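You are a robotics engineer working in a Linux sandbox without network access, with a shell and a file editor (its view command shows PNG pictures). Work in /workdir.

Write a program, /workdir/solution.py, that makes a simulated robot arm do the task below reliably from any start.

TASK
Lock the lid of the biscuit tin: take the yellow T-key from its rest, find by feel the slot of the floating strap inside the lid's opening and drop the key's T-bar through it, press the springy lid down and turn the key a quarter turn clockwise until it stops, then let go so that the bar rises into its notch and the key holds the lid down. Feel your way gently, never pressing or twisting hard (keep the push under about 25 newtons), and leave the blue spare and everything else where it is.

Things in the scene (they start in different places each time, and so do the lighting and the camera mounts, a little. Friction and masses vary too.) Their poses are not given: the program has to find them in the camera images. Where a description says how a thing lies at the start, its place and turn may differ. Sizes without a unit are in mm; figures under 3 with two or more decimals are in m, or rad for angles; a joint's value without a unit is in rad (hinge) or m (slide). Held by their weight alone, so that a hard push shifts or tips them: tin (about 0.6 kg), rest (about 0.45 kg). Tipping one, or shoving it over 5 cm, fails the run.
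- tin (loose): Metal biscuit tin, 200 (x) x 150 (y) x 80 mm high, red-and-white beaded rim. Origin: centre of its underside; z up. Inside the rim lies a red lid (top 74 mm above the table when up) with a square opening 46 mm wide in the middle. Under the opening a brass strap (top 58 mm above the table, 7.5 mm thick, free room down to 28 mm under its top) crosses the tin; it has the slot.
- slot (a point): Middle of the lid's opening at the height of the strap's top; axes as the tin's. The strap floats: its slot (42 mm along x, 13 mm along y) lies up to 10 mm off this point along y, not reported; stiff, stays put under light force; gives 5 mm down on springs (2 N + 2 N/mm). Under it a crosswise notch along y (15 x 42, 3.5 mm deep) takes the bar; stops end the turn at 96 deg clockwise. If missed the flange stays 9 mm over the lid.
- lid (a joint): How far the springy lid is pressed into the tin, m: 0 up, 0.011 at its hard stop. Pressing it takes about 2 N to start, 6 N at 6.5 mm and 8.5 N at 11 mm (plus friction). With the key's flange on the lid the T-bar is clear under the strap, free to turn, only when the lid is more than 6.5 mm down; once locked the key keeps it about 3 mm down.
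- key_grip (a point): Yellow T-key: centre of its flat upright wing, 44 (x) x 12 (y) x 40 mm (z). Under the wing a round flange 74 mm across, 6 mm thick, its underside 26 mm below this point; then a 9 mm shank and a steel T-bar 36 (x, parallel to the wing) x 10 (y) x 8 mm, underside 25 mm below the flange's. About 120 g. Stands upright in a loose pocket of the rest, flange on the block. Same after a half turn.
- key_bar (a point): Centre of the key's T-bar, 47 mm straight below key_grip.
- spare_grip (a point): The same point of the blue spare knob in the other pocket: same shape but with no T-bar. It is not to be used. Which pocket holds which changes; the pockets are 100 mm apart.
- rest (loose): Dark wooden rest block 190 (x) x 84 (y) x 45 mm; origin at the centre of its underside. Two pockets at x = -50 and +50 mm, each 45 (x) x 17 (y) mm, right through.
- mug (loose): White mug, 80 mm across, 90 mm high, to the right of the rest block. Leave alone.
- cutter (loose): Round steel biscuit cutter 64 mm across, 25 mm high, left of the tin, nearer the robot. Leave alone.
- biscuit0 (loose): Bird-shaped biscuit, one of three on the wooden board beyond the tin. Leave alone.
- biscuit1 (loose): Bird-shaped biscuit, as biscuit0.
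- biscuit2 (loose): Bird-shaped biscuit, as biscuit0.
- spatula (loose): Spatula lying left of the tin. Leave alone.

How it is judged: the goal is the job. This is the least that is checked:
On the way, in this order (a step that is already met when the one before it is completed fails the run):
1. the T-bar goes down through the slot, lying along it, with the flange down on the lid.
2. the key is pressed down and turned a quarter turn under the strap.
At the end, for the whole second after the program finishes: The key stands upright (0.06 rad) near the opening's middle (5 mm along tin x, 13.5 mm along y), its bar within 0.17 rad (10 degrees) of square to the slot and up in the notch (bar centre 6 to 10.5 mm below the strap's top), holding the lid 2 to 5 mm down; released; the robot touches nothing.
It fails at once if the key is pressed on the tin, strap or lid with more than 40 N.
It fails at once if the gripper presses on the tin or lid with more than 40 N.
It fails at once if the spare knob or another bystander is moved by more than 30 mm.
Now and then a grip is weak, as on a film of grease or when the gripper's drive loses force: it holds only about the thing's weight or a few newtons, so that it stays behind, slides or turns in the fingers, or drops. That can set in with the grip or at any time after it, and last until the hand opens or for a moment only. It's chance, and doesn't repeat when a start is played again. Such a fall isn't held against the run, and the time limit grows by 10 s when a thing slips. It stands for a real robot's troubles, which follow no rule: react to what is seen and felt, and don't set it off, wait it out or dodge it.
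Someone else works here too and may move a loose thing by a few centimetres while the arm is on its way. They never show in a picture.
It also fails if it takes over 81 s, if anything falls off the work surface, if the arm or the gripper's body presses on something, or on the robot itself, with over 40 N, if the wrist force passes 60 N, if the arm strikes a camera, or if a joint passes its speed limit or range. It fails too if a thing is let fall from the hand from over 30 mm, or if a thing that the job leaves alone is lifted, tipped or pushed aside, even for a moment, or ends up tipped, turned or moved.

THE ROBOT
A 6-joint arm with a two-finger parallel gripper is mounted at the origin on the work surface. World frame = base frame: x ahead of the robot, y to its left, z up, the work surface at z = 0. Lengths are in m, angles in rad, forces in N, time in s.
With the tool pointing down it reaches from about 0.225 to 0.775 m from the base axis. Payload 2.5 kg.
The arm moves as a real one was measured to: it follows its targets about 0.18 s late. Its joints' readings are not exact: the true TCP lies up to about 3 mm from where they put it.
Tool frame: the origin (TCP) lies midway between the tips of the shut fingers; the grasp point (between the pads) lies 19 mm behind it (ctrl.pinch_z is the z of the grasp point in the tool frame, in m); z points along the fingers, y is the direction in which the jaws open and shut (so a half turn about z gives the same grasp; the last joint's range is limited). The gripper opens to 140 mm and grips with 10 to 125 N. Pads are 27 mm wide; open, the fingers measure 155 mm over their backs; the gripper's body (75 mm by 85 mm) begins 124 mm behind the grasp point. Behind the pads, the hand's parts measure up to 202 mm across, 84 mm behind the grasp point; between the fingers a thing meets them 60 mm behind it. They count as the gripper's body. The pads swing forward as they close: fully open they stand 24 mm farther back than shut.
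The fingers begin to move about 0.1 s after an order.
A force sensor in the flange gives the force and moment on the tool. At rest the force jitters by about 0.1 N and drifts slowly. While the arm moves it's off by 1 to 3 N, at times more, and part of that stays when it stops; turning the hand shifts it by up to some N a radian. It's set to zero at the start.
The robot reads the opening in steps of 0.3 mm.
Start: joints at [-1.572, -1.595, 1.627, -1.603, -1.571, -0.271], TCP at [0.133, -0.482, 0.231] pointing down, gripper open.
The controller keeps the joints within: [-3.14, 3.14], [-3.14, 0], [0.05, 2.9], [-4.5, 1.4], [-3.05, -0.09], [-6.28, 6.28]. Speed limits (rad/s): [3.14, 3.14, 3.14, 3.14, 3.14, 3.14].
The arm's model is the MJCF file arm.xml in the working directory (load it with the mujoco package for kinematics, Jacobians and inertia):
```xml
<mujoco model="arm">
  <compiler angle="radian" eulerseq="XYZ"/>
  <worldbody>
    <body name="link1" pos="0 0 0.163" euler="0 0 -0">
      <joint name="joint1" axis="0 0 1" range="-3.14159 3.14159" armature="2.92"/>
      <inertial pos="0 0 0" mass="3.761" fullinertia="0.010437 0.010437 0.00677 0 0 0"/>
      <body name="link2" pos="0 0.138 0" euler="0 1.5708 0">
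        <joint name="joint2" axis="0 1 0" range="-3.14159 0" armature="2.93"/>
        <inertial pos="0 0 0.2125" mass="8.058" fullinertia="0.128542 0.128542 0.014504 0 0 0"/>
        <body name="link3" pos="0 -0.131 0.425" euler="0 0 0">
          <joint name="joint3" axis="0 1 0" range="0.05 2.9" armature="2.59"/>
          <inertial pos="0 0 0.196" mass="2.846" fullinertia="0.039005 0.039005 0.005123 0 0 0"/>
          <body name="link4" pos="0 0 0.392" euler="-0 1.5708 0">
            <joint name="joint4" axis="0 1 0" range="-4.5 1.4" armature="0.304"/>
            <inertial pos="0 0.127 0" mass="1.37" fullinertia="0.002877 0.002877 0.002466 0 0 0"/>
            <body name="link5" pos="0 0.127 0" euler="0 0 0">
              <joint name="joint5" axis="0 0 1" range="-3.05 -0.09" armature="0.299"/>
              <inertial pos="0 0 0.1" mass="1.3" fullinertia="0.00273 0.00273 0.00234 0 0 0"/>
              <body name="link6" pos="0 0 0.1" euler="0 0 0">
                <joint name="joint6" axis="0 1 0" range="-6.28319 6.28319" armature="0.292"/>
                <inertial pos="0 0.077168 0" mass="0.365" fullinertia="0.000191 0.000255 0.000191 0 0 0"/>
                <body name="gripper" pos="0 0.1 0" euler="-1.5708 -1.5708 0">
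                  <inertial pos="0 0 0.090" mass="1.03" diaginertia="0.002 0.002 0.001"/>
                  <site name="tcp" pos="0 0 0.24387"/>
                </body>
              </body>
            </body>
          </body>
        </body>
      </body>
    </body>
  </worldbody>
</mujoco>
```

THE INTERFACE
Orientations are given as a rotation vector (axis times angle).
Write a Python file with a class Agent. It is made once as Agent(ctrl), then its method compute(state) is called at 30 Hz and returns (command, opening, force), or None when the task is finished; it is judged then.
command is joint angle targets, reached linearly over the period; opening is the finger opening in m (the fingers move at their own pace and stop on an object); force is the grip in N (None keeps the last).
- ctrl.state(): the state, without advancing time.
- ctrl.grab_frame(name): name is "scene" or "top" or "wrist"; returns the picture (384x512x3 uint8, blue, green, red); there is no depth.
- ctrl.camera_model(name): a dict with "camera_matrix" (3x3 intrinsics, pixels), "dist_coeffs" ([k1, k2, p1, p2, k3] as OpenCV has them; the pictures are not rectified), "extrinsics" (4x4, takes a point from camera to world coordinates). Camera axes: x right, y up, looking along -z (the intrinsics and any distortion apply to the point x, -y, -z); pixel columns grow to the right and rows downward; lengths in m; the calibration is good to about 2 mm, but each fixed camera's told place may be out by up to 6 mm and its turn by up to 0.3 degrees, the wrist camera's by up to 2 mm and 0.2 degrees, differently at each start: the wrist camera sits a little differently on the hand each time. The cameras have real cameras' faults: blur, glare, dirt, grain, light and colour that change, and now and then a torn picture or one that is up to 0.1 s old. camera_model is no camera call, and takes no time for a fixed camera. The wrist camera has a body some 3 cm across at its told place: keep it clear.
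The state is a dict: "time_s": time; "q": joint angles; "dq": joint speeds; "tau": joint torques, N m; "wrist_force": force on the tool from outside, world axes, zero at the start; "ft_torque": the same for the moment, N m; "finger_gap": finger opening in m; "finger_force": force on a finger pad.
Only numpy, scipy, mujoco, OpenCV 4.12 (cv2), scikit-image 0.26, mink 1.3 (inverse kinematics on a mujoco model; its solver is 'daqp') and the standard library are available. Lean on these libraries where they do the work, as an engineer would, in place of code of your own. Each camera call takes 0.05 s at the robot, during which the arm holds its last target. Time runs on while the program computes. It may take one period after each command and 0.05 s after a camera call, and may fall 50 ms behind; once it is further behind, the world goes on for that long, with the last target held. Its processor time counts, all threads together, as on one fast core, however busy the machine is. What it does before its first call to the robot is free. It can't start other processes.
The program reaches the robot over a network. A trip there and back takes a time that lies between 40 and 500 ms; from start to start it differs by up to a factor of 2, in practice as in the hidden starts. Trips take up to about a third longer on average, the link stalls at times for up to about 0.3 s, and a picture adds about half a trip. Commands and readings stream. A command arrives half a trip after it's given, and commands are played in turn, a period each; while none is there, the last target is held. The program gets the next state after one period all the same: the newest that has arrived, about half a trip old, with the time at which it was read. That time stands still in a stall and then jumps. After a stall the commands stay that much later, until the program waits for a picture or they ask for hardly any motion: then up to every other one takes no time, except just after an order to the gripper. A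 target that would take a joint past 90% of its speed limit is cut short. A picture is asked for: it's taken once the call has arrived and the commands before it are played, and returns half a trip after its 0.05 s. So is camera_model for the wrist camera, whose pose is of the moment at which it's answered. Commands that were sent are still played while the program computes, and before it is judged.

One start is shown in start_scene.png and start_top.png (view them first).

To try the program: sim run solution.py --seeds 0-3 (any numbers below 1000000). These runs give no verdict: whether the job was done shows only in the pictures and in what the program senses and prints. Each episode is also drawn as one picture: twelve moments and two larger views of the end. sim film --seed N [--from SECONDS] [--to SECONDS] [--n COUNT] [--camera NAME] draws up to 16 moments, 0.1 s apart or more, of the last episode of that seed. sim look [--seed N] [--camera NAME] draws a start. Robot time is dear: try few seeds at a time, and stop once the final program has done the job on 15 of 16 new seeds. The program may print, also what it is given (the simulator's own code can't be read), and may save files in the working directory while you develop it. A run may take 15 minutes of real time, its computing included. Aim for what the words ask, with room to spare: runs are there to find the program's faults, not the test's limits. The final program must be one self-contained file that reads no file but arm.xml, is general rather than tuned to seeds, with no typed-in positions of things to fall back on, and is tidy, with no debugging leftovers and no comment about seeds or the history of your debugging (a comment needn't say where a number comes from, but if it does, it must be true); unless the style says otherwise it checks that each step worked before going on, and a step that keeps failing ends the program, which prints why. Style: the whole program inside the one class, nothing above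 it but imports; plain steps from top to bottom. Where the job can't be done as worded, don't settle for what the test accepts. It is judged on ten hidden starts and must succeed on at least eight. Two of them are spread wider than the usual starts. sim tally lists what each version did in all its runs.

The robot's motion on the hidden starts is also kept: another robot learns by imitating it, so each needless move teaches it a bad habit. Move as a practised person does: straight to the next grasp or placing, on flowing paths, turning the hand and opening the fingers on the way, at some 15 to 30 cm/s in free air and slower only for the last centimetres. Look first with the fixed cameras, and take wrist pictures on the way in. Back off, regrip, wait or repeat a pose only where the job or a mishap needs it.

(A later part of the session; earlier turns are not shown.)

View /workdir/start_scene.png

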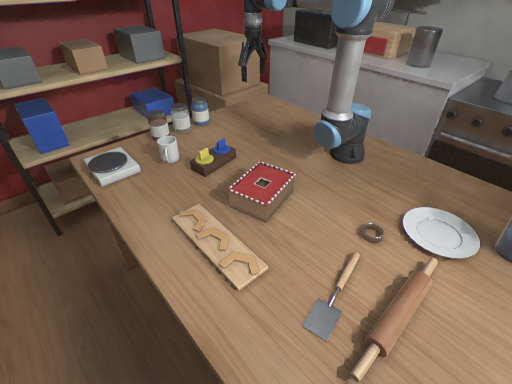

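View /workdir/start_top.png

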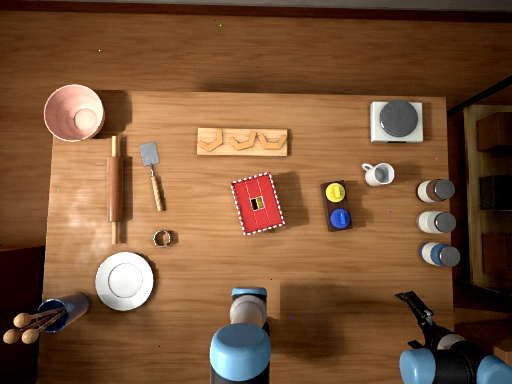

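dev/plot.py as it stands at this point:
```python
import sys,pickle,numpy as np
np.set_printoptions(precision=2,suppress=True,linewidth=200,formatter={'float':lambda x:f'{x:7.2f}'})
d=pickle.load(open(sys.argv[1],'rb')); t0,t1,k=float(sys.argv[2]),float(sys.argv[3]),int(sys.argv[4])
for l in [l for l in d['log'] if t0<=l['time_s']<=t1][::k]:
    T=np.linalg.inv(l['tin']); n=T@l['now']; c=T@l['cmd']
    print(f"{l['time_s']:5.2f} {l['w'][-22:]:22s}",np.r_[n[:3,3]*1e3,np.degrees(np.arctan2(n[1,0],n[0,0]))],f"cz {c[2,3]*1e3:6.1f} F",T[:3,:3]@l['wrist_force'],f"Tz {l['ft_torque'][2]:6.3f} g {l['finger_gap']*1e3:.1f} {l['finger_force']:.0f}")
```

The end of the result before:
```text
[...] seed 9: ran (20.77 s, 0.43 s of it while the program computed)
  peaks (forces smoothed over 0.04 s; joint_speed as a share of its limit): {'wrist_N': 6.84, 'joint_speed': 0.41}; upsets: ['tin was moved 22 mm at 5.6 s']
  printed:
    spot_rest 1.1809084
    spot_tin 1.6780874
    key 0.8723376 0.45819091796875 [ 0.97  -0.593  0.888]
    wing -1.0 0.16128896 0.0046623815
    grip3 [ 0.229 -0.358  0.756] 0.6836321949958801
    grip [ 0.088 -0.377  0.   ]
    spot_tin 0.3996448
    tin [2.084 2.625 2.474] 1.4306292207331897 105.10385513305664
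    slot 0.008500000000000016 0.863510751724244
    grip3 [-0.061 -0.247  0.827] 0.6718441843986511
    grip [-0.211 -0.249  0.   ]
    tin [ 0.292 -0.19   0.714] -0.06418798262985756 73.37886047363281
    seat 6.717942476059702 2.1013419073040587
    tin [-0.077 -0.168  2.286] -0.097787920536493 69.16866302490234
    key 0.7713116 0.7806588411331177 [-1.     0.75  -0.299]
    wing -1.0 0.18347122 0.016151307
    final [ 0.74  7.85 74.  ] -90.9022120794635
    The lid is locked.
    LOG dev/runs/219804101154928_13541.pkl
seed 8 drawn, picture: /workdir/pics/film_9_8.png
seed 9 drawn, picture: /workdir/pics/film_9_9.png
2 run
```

```bash
cd /workdir; python3 dev/plot.py dev/runs/219804779771723_13539.pkl 9.5 19 3| cut -c1-140;  python3 dev/plot.py dev/runs/219804101154928_13541.pkl 8.3 18 3| cut -c1-140; python3 - <<'E'
import pickle,numpy as np,cv2
o=[]
for f,t in(('219804779771723_13539',6.5),('219804101154928_13541',5.6)):
    d=pickle.load(open(f'dev/runs/{f}.pkl','rb'))
    l=min(d['log'],key=lambda l:abs(l['time_s']-t)); print(l['now'][:3,3]-l['tin'][:3,3],l['w'])
    o.append(np.hstack([p['im'] for p in d['pics'][2:5]]))
cv2.imwrite('/tmp/m.png',np.vstack(o))
E
```

View /tmp/m.png

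```text
 9.52 l_for_slot/settle/wait [   0.23   -1.99   79.86    0.00] cz   81.5 F [   4.00    0.33    6.71] Tz -0.064 g 10.4 52
 9.61 l_for_slot/settle/wait [   0.18   -1.99   79.33    0.00] cz   81.5 F [   4.49    0.25    6.80] Tz -0.066 g 10.4 52
 9.71 rt/feel_for_slot/creep [   0.21   -1.99   80.57    0.00] cz   81.5 F [   4.30   -0.43    5.45] Tz -0.048 g 10.4 52
 9.81 rt/feel_for_slot/creep [   0.18   -2.00   81.29    0.00] cz   81.5 F [   5.33   -0.50    4.14] Tz -0.054 g 10.4 52
 9.91 rt/feel_for_slot/creep [   0.19   -2.15   81.56    0.00] cz   81.5 F [   5.18    0.45    3.45] Tz -0.078 g 10.4 52
10.02 rt/feel_for_slot/creep [   0.22   -2.66   81.68    0.00] cz   81.5 F [   5.85    0.75    3.13] Tz -0.061 g 10.4 52
10.11 rt/feel_for_slot/creep [   0.22   -3.30   81.70    0.00] cz   81.5 F [   5.49    1.25    3.02] Tz -0.061 g 10.4 52
10.21 rt/feel_for_slot/creep [   0.22   -4.06   81.72    0.00] cz   81.5 F [   5.77    0.73    2.82] Tz -0.069 g 10.4 52
10.31 rt/feel_for_slot/creep [   0.22   -4.84   81.71    0.00] cz   81.5 F [   6.06    0.86    2.91] Tz -0.055 g 10.4 52
10.41 rt/feel_for_slot/creep [   0.22   -5.62   81.72    0.00] cz   81.5 F [   6.06    0.87    2.79] Tz -0.055 g 10.4 52
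10.52 rt/feel_for_slot/creep [   0.21   -6.47   81.71    0.00] cz   81.5 F [   5.96    0.68    3.23] Tz -0.061 g 10.4 52
10.62 rt/feel_for_slot/creep [   0.21   -7.27   81.72    0.00] cz   81.5 F [   6.27    0.57    3.27] Tz -0.062 g 10.4 52
10.72 rt/feel_for_slot/creep [   0.21   -8.06   81.71    0.00] cz   81.5 F [   6.06    0.60    3.28] Tz -0.057 g 10.4 52
10.81 rt/feel_for_slot/creep [   0.21   -8.79   81.72    0.00] cz   81.5 F [   5.79    0.99    3.15] Tz -0.065 g 10.4 52
10.91 rt/feel_for_slot/creep [   0.21   -9.57   81.71    0.00] cz   81.5 F [   5.85    0.55    2.76] Tz -0.060 g 10.4 52
11.01 rt/feel_for_slot/creep [   0.21  -10.36   81.72    0.00] cz   81.5 F [   6.22    1.06    2.94] Tz -0.075 g 10.4 52
11.11 rt/feel_for_slot/creep [   0.21  -11.11   81.71    0.00] cz   81.5 F [   6.03    0.83    2.63] Tz -0.069 g 10.4 52
11.21 rt/feel_for_slot/creep [   0.20  -11.22   81.73    0.00] cz   81.5 F [   6.06    0.64    2.70] Tz -0.057 g 10.4 52
11.32 rt/feel_for_slot/creep [   0.22  -10.96   81.72   -0.00] cz   81.5 F [   6.23   -0.94    2.82] Tz -0.084 g 10.4 52
11.42 rt/feel_for_slot/creep [   0.23  -10.32   81.72   -0.00] cz   81.5 F [   5.98   -0.74    2.64] Tz -0.069 g 10.4 52
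11.52 rt/feel_for_slot/creep [   0.23   -9.56   81.72   -0.01] cz   81.5 F [   6.11   -1.08    2.55] Tz -0.062 g 10.4 52
11.61 rt/feel_for_slot/creep [   0.23   -8.84   81.72   -0.00] cz   81.5 F [   6.27   -1.63    2.87] Tz -0.055 g 10.4 52
11.71 rt/feel_for_slot/creep [   0.23   -8.05   81.73   -0.00] cz   81.5 F [   5.89   -1.48    2.70] Tz -0.062 g 10.4 52
11.81 rt/feel_for_slot/creep [   0.23   -7.25   81.72   -0.00] cz   81.5 F [   5.91   -1.68    3.11] Tz -0.033 g 10.4 52
11.91 rt/feel_for_slot/creep [   0.25   -6.45   81.74   -0.00] cz   81.5 F [   5.92   -1.84    2.95] Tz -0.052 g 10.4 52
12.01 rt/feel_for_slot/creep [   0.23   -5.65   81.73   -0.00] cz   81.5 F [   5.60   -1.73    2.86] Tz -0.042 g 10.4 52
12.11 rt/feel_for_slot/creep [   0.23   -4.85   81.72   -0.00] cz   81.5 F [   5.94   -1.34    2.95] Tz -0.053 g 10.4 52
12.21 rt/feel_for_slot/creep [   0.22   -4.05   81.72   -0.00] cz   81.5 F [   5.98   -1.43    2.93] Tz -0.055 g 10.4 52
12.32 rt/feel_for_slot/creep [   0.24   -3.19   81.73   -0.00] cz   81.5 F [   6.08   -1.11    3.13] Tz -0.066 g 10.4 52
12.41 rt/feel_for_slot/creep [   0.23   -2.44   81.73   -0.00] cz   81.5 F [   5.83   -1.99    3.10] Tz -0.057 g 10.4 52
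12.52 rt/feel_for_slot/creep [   0.22   -1.59   81.71   -0.00] cz   81.5 F [   5.82   -1.78    3.18] Tz -0.040 g 10.4 52
12.61 rt/feel_for_slot/creep [   0.22   -0.84   81.71   -0.00] cz   81.5 F [   5.83   -1.67    2.83] Tz -0.050 g 10.4 52
12.71 rt/feel_for_slot/creep [   0.23   -0.06   81.72   -0.00] cz   81.5 F [   6.05   -1.49    2.64] Tz -0.043 g 10.4 52
12.82 rt/feel_for_slot/creep [   0.09    0.89   81.60   -0.00] cz   81.5 F [   6.07   -0.75   -1.08] Tz -0.064 g 10.4 51
12.91 insert/feel_down/creep [  -0.08    1.66   81.42   -0.00] cz   80.5 F [   6.31   -0.45   -1.59] Tz -0.047 g 10.4 51
13.01 insert/feel_down/creep [  -0.08    2.16   81.29    0.01] cz   79.5 F [   6.17   -1.02   -1.18] Tz -0.047 g 10.4 51
13.11 insert/feel_down/creep [  -0.07    2.06   80.74    0.00] cz   78.5 F [   6.19   -0.61   -1.40] Tz -0.047 g 10.4 51
13.22 insert/feel_down/creep [  -0.07    2.00   79.84   -0.00] cz   77.5 F [   5.88   -0.16   -1.66] Tz -0.056 g 10.4 51
13.31 insert/feel_down/creep [  -0.09    1.98   78.97   -0.00] cz   76.5 F [   6.48   -0.24   -1.06] Tz -0.050 g 10.4 51
13.42 insert/feel_down/creep [  -0.10    1.98   77.90   -0.00] cz   75.5 F [   6.01   -0.65   -0.96] Tz -0.042 g 10.4 51
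13.51 insert/feel_down/creep [  -0.10    1.98   77.00    0.00] cz   74.5 F [   6.38   -0.88   -1.12] Tz -0.057 g 10.4 51
13.61 insert/feel_down/creep [  -0.08    1.98   76.01   -0.00] cz   73.5 F [   6.29   -0.42   -0.89] Tz -0.067 g 10.4 51
13.71 insert/feel_down/creep [  -0.10    1.97   75.01   -0.00] cz   72.5 F [   6.08   -0.27   -1.17] Tz -0.064 g 10.4 51
13.81 insert/feel_down/creep [  -0.10    1.98   74.02   -0.00] cz   71.6 F [   6.33    0.13    0.33] Tz -0.064 g 10.4 51
13.92 insert/feel_down/creep [   0.02    1.98   73.09    0.00] cz   70.6 F [   5.96    0.17    1.61] Tz -0.064 g 10.4 51
14.01 insert/feel_down/creep [   0.04    1.98   72.22    0.00] cz   69.6 F [   5.28   -0.16    2.03] Tz -0.051 g 10.4 51
14.11 insert/feel_down/creep [   0.07    1.99   71.28    0.00] cz   68.6 F [   4.92    0.20    2.67] Tz -0.071 g 10.4 52
14.21 insert/feel_down/creep [   0.08    1.99   70.31    0.00] cz   67.6 F [   4.87   -0.33    3.39] Tz -0.059 g 10.4 52
14.31 insert/feel_down/creep [   0.11    1.99   69.36    0.00] cz   66.6 F [   4.85   -0.58    3.86] Tz -0.066 g 10.4 52
14.41 insert/feel_down/creep [   0.13    2.00   68.41    0.00] cz   65.7 F [   5.01   -0.54    4.15] Tz -0.056 g 10.4 52
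14.52 press/wait             [   0.15    1.99   67.38    0.00] cz   65.7 F [   4.91   -0.31    5.08] Tz -0.058 g 10.4 52
14.61 turn/move              [   0.16    2.00   66.62    0.00] cz   65.7 F [   4.73   -0.12    5.26] Tz -0.065 g 10.4 52
14.71 turn/move              [   0.22    2.00   66.21   -0.21] cz   65.7 F [   5.24   -0.56    5.45] Tz -0.016 g 10.4 52
14.75 turn/move              [   0.29    2.01   66.17   -0.68] cz   65.7 F [   5.83   -0.33    5.09] Tz -0.004 g 10.4 52
14.92 turn/move              [   0.39    2.01   66.10   -6.01] cz   65.7 F [   5.50   -1.11    5.85] Tz -0.011 g 10.4 52
15.01 turn/move              [   0.41    2.03   66.09   -9.80] cz   65.7 F [   4.61   -1.11    6.84] Tz -0.008 g 10.4 52
15.11 turn/move              [   0.40    2.03   66.08  -15.68] cz   65.7 F [   5.48   -0.17    4.95] Tz -0.000 g 10.4 52
15.21 turn/move              [   0.41    2.02   66.07  -22.53] cz   65.7 F [   4.94   -0.61    4.46] Tz -0.012 g 10.4 52
15.31 turn/move              [   0.41    2.02   66.07  -29.76] cz   65.7 F [   3.98   -0.36    4.65] Tz -0.005 g 10.4 52
15.41 turn/move              [   0.43    2.01   66.09  -37.14] cz   65.7 F [   4.31   -0.47    5.33] Tz -0.001 g 10.4 52
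15.52 turn/move              [   0.43    2.00   66.08  -45.18] cz   65.7 F [   3.06   -0.45    7.32] Tz  0.015 g 10.4 52
15.61 turn/move              [   0.43    2.00   66.09  -52.00] cz   65.7 F [   2.78   -0.45    5.61] Tz  0.008 g 10.4 52
15.71 turn/move              [   0.43    2.00   66.09  -59.44] cz   65.7 F [   2.67   -2.22    6.45] Tz  0.017 g 10.4 52
15.82 turn/move              [   0.44    2.00   66.10  -67.51] cz   65.7 F [   1.11   -1.61    6.06] Tz  0.020 g 10.4 52
15.91 turn/creep             [   0.44    2.00   66.10  -74.30] cz   65.7 F [   1.84   -1.15    5.68] Tz  0.029 g 10.4 52
16.01 turn/creep             [   0.43    2.00   66.10  -80.56] cz   65.7 F [   0.65   -0.92    4.88] Tz  0.028 g 10.4 52
16.12 turn/creep             [   0.45    2.01   66.11  -84.28] cz   65.7 F [  -0.13   -0.03    5.38] Tz  0.047 g 10.4 52
16.21 turn/creep             [   0.45    1.99   66.10  -85.88] cz   65.7 F [   0.17   -0.35    6.08] Tz  0.040 g 10.4 52
16.31 turn/creep             [   0.43    1.99   66.09  -86.97] cz   65.7 F [   0.04    0.12    5.55] Tz  0.040 g 10.4 52
16.41 turn/creep             [   0.45    1.99   66.10  -87.80] cz   65.7 F [   0.07    0.22    5.57] Tz  0.044 g 10.4 52
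16.51 turn/creep             [   0.45    1.98   66.10  -88.53] cz   65.7 F [   0.25    0.70    5.85] Tz  0.031 g 10.4 52
16.61 turn/creep             [   0.44    2.01   66.09  -89.23] cz   65.7 F [   0.27    0.50    5.89] Tz  0.044 g 10.4 52
16.71 turn/creep             [   0.44    1.99   66.10  -89.92] cz   65.7 F [   0.60    0.61    6.10] Tz  0.047 g 10.4 52
16.81 turn/creep             [   0.45    1.99   66.10  -90.60] cz   65.7 F [  -0.17    0.29    5.99] Tz  0.033 g 10.4 52
16.91 turn/creep             [   0.44    2.00   66.10  -91.28] cz   65.7 F [  -0.14    0.28    5.91] Tz  0.031 g 10.4 52
17.01 turn/creep             [   0.44    2.00   66.09  -91.96] cz   65.7 F [   0.01    0.19    5.94] Tz  0.037 g 10.4 52
17.12 turn/creep             [   0.44    2.00   66.09  -92.70] cz   65.7 F [   0.33    1.05    6.03] Tz  0.042 g 10.4 52
17.21 turn/creep             [   0.44    1.99   66.10  -93.33] cz   65.7 F [  -0.24    0.74    5.85] Tz  0.064 g 10.4 52
17.31 turn/creep             [   0.45    2.00   66.10  -94.01] cz   65.7 F [  -0.05    0.38    5.74] Tz  0.060 g 10.4 52
17.41 turn/creep             [   0.46    1.98   66.11  -94.69] cz   65.7 F [   0.90    0.31    5.94] Tz  0.063 g 10.4 52
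17.52 turn/creep             [   0.57    1.97   66.15  -95.43] cz   65.7 F [   1.12    0.19    5.35] Tz  0.078 g 10.4 52
17.60 seat/settle/wait       [   0.67    1.93   66.19  -96.00] cz   66.2 F [   1.67    0.20    5.07] Tz  0.098 g 10.4 52
17.60 seat/settle/wait       [   0.67    1.93   66.19  -96.00] cz   66.2 F [   1.67    0.20    5.07] Tz  0.098 g 10.4 52
17.81 seat/settle/wait       [   0.78    1.91   66.29  -96.44] cz   66.2 F [   0.68    0.48    4.85] Tz -0.015 g 10.4 52
17.91 seat/settle/wait       [   0.86    1.94   66.44  -95.29] cz   66.2 F [  -0.78    0.32    5.51] Tz -0.064 g 10.4 52
18.22 seat/creep             [  -0.05    1.71   66.54  -94.53] cz   66.2 F [  -0.06    0.43    5.41] Tz -0.059 g 10.4 52
18.32 seat/creep             [  -0.02    1.71   66.55  -94.44] cz   66.2 F [   0.14    0.28    4.99] Tz -0.075 g 10.4 52
18.42 seat/creep             [   0.03    1.72   66.56  -93.89] cz   66.2 F [  -0.14    0.08    5.41] Tz -0.043 g 10.4 52
18.52 seat/creep             [   0.13    1.71   66.57  -92.86] cz   66.4 F [  -0.59    0.16    5.73] Tz -0.056 g 10.4 52
18.62 seat/creep             [   0.24    1.72   66.58  -91.63] cz   67.1 F [   0.26   -0.02    5.50] Tz -0.054 g 10.4 52
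18.72 seat/creep             [   0.30    1.71   66.74  -90.68] cz   67.8 F [  -0.15   -0.04    4.90] Tz -0.052 g 10.4 52
18.82 seat/creep             [   0.34    1.72   67.26  -90.23] cz   68.5 F [   0.04    0.47    4.74] Tz -0.026 g 10.4 52
18.93 seat/creep             [   0.34    1.73   67.86  -90.08] cz   69.2 F [   0.02    0.73    4.11] Tz -0.038 g 10.4 52
 8.31 rt/feel_for_slot/creep [   0.17   -2.06   80.78    0.00] cz   81.6 F [  -2.19    3.39    5.63] Tz -0.014 g 10.4 52
 8.41 rt/feel_for_slot/creep [   0.24   -2.09   79.96    0.00] cz   81.6 F [  -2.58    3.46    5.88] Tz -0.023 g 10.4 52
 8.51 rt/feel_for_slot/creep [   0.21   -2.26   80.66    0.00] cz   81.6 F [  -1.85    3.70    5.11] Tz -0.046 g 10.4 52
 8.61 rt/feel_for_slot/creep [   0.27   -2.78   81.40    0.00] cz   81.6 F [  -1.11    4.05    3.35] Tz -0.035 g 10.4 52
 8.71 rt/feel_for_slot/creep [   0.25   -3.49   81.68    0.00] cz   81.6 F [  -1.03    4.35    3.09] Tz -0.034 g 10.4 52
 8.81 rt/feel_for_slot/creep [   0.23   -4.25   81.77    0.00] cz   81.6 F [  -0.49    3.91    3.14] Tz -0.037 g 10.4 52
 8.91 rt/feel_for_slot/creep [   0.21   -5.00   81.79    0.00] cz   81.6 F [  -0.07    3.59    3.12] Tz -0.044 g 10.4 52
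 9.01 rt/feel_for_slot/creep [   0.21   -5.80   81.81    0.00] cz   81.6 F [  -0.79    3.84    2.16] Tz -0.057 g 10.4 52
 9.11 rt/feel_for_slot/creep [   0.20   -6.59   81.80    0.00] cz   81.6 F [  -1.17    3.63    2.53] Tz -0.023 g 10.4 52
 9.21 rt/feel_for_slot/creep [   0.20   -7.38   81.79    0.00] cz   81.6 F [  -0.80    3.63    3.47] Tz -0.036 g 10.4 52
 9.31 rt/feel_for_slot/creep [   0.19   -8.16   81.80    0.00] cz   81.6 F [  -0.93    3.74    2.71] Tz -0.036 g 10.4 52
 9.41 rt/feel_for_slot/creep [   0.20   -8.96   81.81    0.00] cz   81.6 F [  -0.63    4.01    2.70] Tz -0.048 g 10.4 52
 9.51 rt/feel_for_slot/creep [   0.21   -9.74   81.82    0.01] cz   81.6 F [  -1.08    3.42    2.76] Tz -0.024 g 10.4 52
 9.61 rt/feel_for_slot/creep [   0.20  -10.54   81.80    0.00] cz   81.6 F [  -1.25    3.96    2.95] Tz -0.032 g 10.4 52
 9.71 rt/feel_for_slot/creep [   0.20  -11.26   81.81    0.00] cz   81.6 F [  -1.11    3.43    3.01] Tz -0.019 g 10.4 52
 9.81 rt/feel_for_slot/creep [   0.21  -11.31   81.81    0.00] cz   81.6 F [  -0.85    3.20    3.06] Tz -0.031 g 10.4 52
 9.91 rt/feel_for_slot/creep [   0.22  -11.06   81.84   -0.00] cz   81.6 F [  -0.76    2.10    2.95] Tz -0.025 g 10.4 51
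10.01 rt/feel_for_slot/creep [   0.21  -10.39   81.84   -0.00] cz   81.6 F [  -1.09    2.78    2.52] Tz -0.025 g 10.4 51
10.11 rt/feel_for_slot/creep [   0.21   -9.64   81.85   -0.00] cz   81.6 F [  -1.07    2.18    2.89] Tz -0.038 g 10.4 51
10.21 rt/feel_for_slot/creep [   0.21   -8.85   81.84   -0.00] cz   81.6 F [  -0.98    2.21    3.11] Tz -0.035 g 10.4 51
10.31 rt/feel_for_slot/creep [   0.22   -8.06   81.85   -0.00] cz   81.6 F [  -0.84    1.84    2.54] Tz -0.033 g 10.4 51
10.41 rt/feel_for_slot/creep [   0.21   -7.25   81.84   -0.00] cz   81.6 F [  -0.61    1.75    2.59] Tz -0.019 g 10.4 51
10.51 rt/feel_for_slot/creep [   0.22   -6.46   81.85   -0.00] cz   81.6 F [  -1.23    2.18    2.51] Tz -0.017 g 10.4 51
10.61 rt/feel_for_slot/creep [   0.21   -5.65   81.84   -0.00] cz   81.6 F [  -0.83    2.14    2.79] Tz -0.023 g 10.4 51
10.71 rt/feel_for_slot/creep [   0.21   -4.84   81.84   -0.00] cz   81.6 F [  -1.02    1.68    2.41] Tz -0.019 g 10.4 51
10.81 rt/feel_for_slot/creep [   0.21   -4.05   81.84   -0.00] cz   81.6 F [  -0.86    2.10    2.76] Tz -0.027 g 10.4 51
10.91 rt/feel_for_slot/creep [   0.22   -3.26   81.84   -0.00] cz   81.6 F [  -0.70    1.36    2.92] Tz -0.036 g 10.4 51
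11.01 rt/feel_for_slot/creep [   0.21   -2.45   81.84   -0.00] cz   81.6 F [  -1.08    2.09    2.46] Tz -0.026 g 10.4 51
11.11 rt/feel_for_slot/creep [   0.22   -1.65   81.84   -0.00] cz   81.6 F [  -0.79    2.17    2.96] Tz -0.005 g 10.4 51
11.21 rt/feel_for_slot/creep [   0.22   -0.85   81.84   -0.00] cz   81.6 F [  -0.97    1.79    2.37] Tz -0.016 g 10.4 51
11.31 rt/feel_for_slot/creep [   0.22   -0.05   81.85   -0.00] cz   81.6 F [  -1.26    1.68    2.89] Tz -0.022 g 10.4 51
11.41 rt/feel_for_slot/creep [   0.22    0.75   81.84   -0.00] cz   81.6 F [  -0.79    1.68    2.80] Tz -0.020 g 10.4 51
11.51 rt/feel_for_slot/creep [   0.23    1.55   81.85   -0.00] cz   81.6 F [  -0.76    1.46    2.96] Tz -0.025 g 10.4 51
11.61 rt/feel_for_slot/creep [   0.21    2.34   81.84   -0.00] cz   81.6 F [  -1.28    1.53    2.94] Tz -0.017 g 10.4 51
11.71 rt/feel_for_slot/creep [   0.22    3.16   81.85   -0.00] cz   81.6 F [  -1.24    1.69    2.38] Tz -0.038 g 10.4 51
11.81 rt/feel_for_slot/creep [   0.22    3.93   81.85   -0.00] cz   81.6 F [  -1.08    1.81    2.29] Tz -0.017 g 10.4 51
11.91 rt/feel_for_slot/creep [   0.22    4.74   81.86   -0.00] cz   81.6 F [  -1.16    1.45    2.75] Tz -0.019 g 10.4 51
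12.01 rt/feel_for_slot/creep [   0.22    5.54   81.84   -0.00] cz   81.6 F [  -0.91    1.01    2.61] Tz -0.007 g 10.4 51
12.11 rt/feel_for_slot/creep [   0.20    6.36   81.83   -0.00] cz   81.6 F [  -1.17    1.88    2.28] Tz -0.035 g 10.4 51
12.21 rt/feel_for_slot/creep [   0.14    7.22   81.77   -0.00] cz   81.6 F [  -1.53    1.97   -1.54] Tz -0.008 g 10.4 51
12.31 insert/feel_down/creep [  -0.07    8.16   81.51   -0.00] cz   80.6 F [  -0.65    2.34   -1.26] Tz -0.024 g 10.4 51
12.41 insert/feel_down/creep [  -0.05    8.56   81.38    0.00] cz   79.6 F [  -0.89    2.81   -1.13] Tz -0.036 g 10.4 51
12.51 insert/feel_down/creep [  -0.05    8.46   80.78   -0.00] cz   78.6 F [  -0.92    2.21   -1.15] Tz -0.014 g 10.4 51
12.61 insert/feel_down/creep [  -0.06    8.42   79.92   -0.00] cz   77.6 F [  -0.73    2.68   -1.48] Tz -0.016 g 10.4 51
12.71 insert/feel_down/creep [  -0.07    8.42   78.97   -0.00] cz   76.6 F [  -0.58    2.37   -1.09] Tz -0.021 g 10.4 51
12.81 insert/feel_down/creep [  -0.08    8.42   78.00   -0.00] cz   75.6 F [  -1.58    2.69   -0.95] Tz -0.015 g 10.4 51
12.91 insert/feel_down/creep [  -0.07    8.40   77.01   -0.00] cz   74.6 F [  -1.18    2.35   -0.72] Tz -0.000 g 10.4 51
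13.01 insert/feel_down/creep [  -0.07    8.40   76.01    0.00] cz   73.6 F [  -0.94    2.51   -0.93] Tz -0.016 g 10.4 51
13.11 insert/feel_down/creep [  -0.06    8.42   75.02    0.00] cz   72.6 F [  -0.96    2.59   -0.77] Tz -0.036 g 10.4 51
13.21 insert/feel_down/creep [  -0.07    8.39   74.02   -0.00] cz   71.6 F [  -2.09    1.96    0.87] Tz -0.030 g 10.4 51
13.31 insert/feel_down/creep [   0.03    8.39   73.17   -0.00] cz   70.6 F [  -1.71    2.16    1.56] Tz -0.032 g 10.4 51
13.40 insert/feel_down/creep [   0.04    8.37   72.30   -0.00] cz   69.6 F [  -2.30    2.82    1.98] Tz  0.003 g 10.4 51
13.51 insert/feel_down/creep [   0.08    8.36   71.26    0.00] cz   68.6 F [  -2.01    2.84    2.43] Tz -0.028 g 10.4 51
13.61 insert/feel_down/creep [   0.10    8.37   70.30    0.00] cz   67.6 F [  -1.89    2.97    3.10] Tz -0.023 g 10.4 52
13.71 insert/feel_down/creep [   0.11    8.35   69.34   -0.00] cz   66.6 F [  -2.04    2.85    3.33] Tz -0.037 g 10.4 52
13.81 insert/feel_down/creep [   0.12    8.35   68.36    0.00] cz   65.7 F [  -2.18    2.93    4.48] Tz -0.050 g 10.4 52
13.91 press/wait             [   0.15    8.33   67.42    0.00] cz   65.7 F [  -2.40    3.04    5.01] Tz -0.004 g 10.4 52
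14.01 turn/move              [   0.16    8.35   66.60    0.00] cz   65.7 F [  -2.49    3.15    5.25] Tz -0.027 g 10.4 52
14.11 turn/move              [   0.24    8.31   66.25   -0.27] cz   65.7 F [  -1.64    3.33    5.72] Tz  0.014 g 10.4 52
14.21 turn/move              [   0.34    8.26   66.16   -2.36] cz   65.7 F [  -1.29    2.44    5.72] Tz  0.031 g 10.4 52
14.31 turn/move              [   0.37    8.27   66.12   -7.10] cz   65.7 F [  -0.87    3.05    5.49] Tz  0.043 g 10.4 52
14.41 turn/move              [   0.37    8.24   66.09  -13.49] cz   65.7 F [   0.11    1.85    5.67] Tz  0.035 g 10.4 52
14.51 turn/move              [   0.38    8.27   66.10  -20.55] cz   65.7 F [   0.10    2.21    4.92] Tz  0.054 g 10.4 52
14.61 turn/move              [   0.38    8.25   66.11  -27.86] cz   65.7 F [   0.45    1.40    5.61] Tz  0.040 g 10.4 52
14.71 turn/move              [   0.39    8.25   66.10  -35.26] cz   65.7 F [   0.22    1.18    5.97] Tz  0.020 g 10.4 52
14.81 turn/move              [   0.39    8.26   66.11  -42.69] cz   65.7 F [  -0.23    0.90    6.48] Tz  0.045 g 10.4 52
14.91 turn/move              [   0.39    8.26   66.11  -50.13] cz   65.7 F [   0.42    1.13    6.27] Tz  0.036 g 10.4 52
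15.01 turn/move              [   0.39    8.25   66.11  -57.58] cz   65.7 F [   1.08    1.93    5.76] Tz  0.051 g 10.4 52
15.11 turn/move              [   0.40    8.25   66.11  -65.03] cz   65.7 F [   0.02    1.18    5.96] Tz  0.043 g 10.4 52
15.21 turn/move              [   0.40    8.24   66.11  -72.47] cz   65.7 F [  -0.59    0.63    5.79] Tz  0.055 g 10.4 52
15.31 turn/creep             [   0.39    8.25   66.11  -79.23] cz   65.7 F [   0.27    0.39    5.14] Tz  0.045 g 10.4 52
15.41 turn/creep             [   0.41    8.25   66.12  -83.42] cz   65.7 F [  -0.52    0.07    5.44] Tz  0.038 g 10.4 52
15.51 turn/creep             [   0.41    8.24   66.12  -85.53] cz   65.7 F [  -0.71   -0.17    5.59] Tz  0.053 g 10.4 52
15.61 turn/creep             [   0.42    8.24   66.13  -86.74] cz   65.7 F [  -0.33    0.04    5.87] Tz  0.051 g 10.4 52
15.71 turn/creep             [   0.41    8.25   66.13  -87.61] cz   65.7 F [  -0.14   -0.16    5.61] Tz  0.031 g 10.4 52
15.81 turn/creep             [   0.42    8.25   66.13  -88.35] cz   65.7 F [  -0.57   -0.22    5.72] Tz  0.037 g 10.4 52
15.91 turn/creep             [   0.40    8.25   66.10  -89.06] cz   65.7 F [  -0.50   -0.20    6.02] Tz  0.026 g 10.4 52
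16.01 turn/creep             [   0.41    8.25   66.11  -89.75] cz   65.7 F [  -0.82   -0.23    5.88] Tz  0.044 g 10.4 52
16.11 turn/creep             [   0.41    8.24   66.13  -90.43] cz   65.7 F [  -0.40    0.25    5.32] Tz  0.054 g 10.4 52
16.21 turn/creep             [   0.41    8.25   66.13  -91.11] cz   65.7 F [  -0.72   -0.23    5.57] Tz  0.047 g 10.4 52
16.31 turn/creep             [   0.42    8.24   66.13  -91.80] cz   65.7 F [  -0.76    0.23    5.79] Tz  0.062 g 10.4 52
16.41 turn/creep             [   0.41    8.25   66.12  -92.48] cz   65.7 F [  -0.79    0.03    5.82] Tz  0.048 g 10.4 52
16.51 turn/creep             [   0.38    8.25   66.11  -93.16] cz   65.7 F [  -1.04   -0.08    5.71] Tz  0.049 g 10.4 52
16.61 turn/creep             [   0.29    8.30   66.07  -93.84] cz   65.7 F [  -1.77    0.16    5.78] Tz  0.075 g 10.4 52
16.71 seat/settle/wait       [   0.20    8.34   66.04  -94.52] cz   66.1 F [  -2.60    0.34    6.26] Tz  0.080 g 10.4 52
16.81 seat/settle/wait       [   0.17    8.34   66.05  -94.76] cz   66.1 F [  -2.85   -0.13    5.49] Tz  0.006 g 10.4 52
16.91 seat/settle/wait       [   0.34    8.21   66.25  -93.74] cz   66.1 F [  -1.93   -0.60    5.03] Tz -0.030 g 10.4 52
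17.20 seat/creep             [   0.24    8.59   66.46  -92.78] cz   66.1 F [  -0.95   -0.42    5.26] Tz -0.032 g 10.4 52
17.30 seat/creep             [   0.26    8.60   66.47  -92.68] cz   66.1 F [  -0.92   -0.92    5.38] Tz -0.040 g 10.4 52
17.40 seat/creep             [   0.33    8.58   66.50  -92.04] cz   66.5 F [  -0.10   -0.29    5.50] Tz -0.020 g 10.4 52
17.50 seat/creep             [   0.39    8.59   66.55  -91.04] cz   67.2 F [  -0.11   -0.67    5.65] Tz -0.037 g 10.4 52
17.60 seat/creep             [   0.38    8.59   66.86  -90.41] cz   67.9 F [  -0.61   -0.25    5.52] Tz -0.046 g 10.4 52
17.70 seat/creep             [   0.38    8.59   67.38  -90.15] cz   68.6 F [   0.07   -0.33    4.92] Tz -0.021 g 10.4 52
17.80 seat/creep             [   0.39    8.58   68.02  -90.05] cz   69.3 F [   0.07    0.00    4.45] Tz -0.020 g 10.4 52
17.90 seat/creep             [   0.37    8.58   68.68  -90.02] cz   70.0 F [  -0.10   -0.21    3.96] Tz -0.022 g 10.4 52
18.00 seat/wait              [   0.38    8.59   69.36  -90.01] cz   70.3 F [   0.35   -0.34    3.60] Tz -0.020 g 10.4 52
[ 0.0097937  -0.11164654  0.13171944] carry_to_tin/move
[-0.02222709 -0.13966225  0.13239143] carry_to_tin/move
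```

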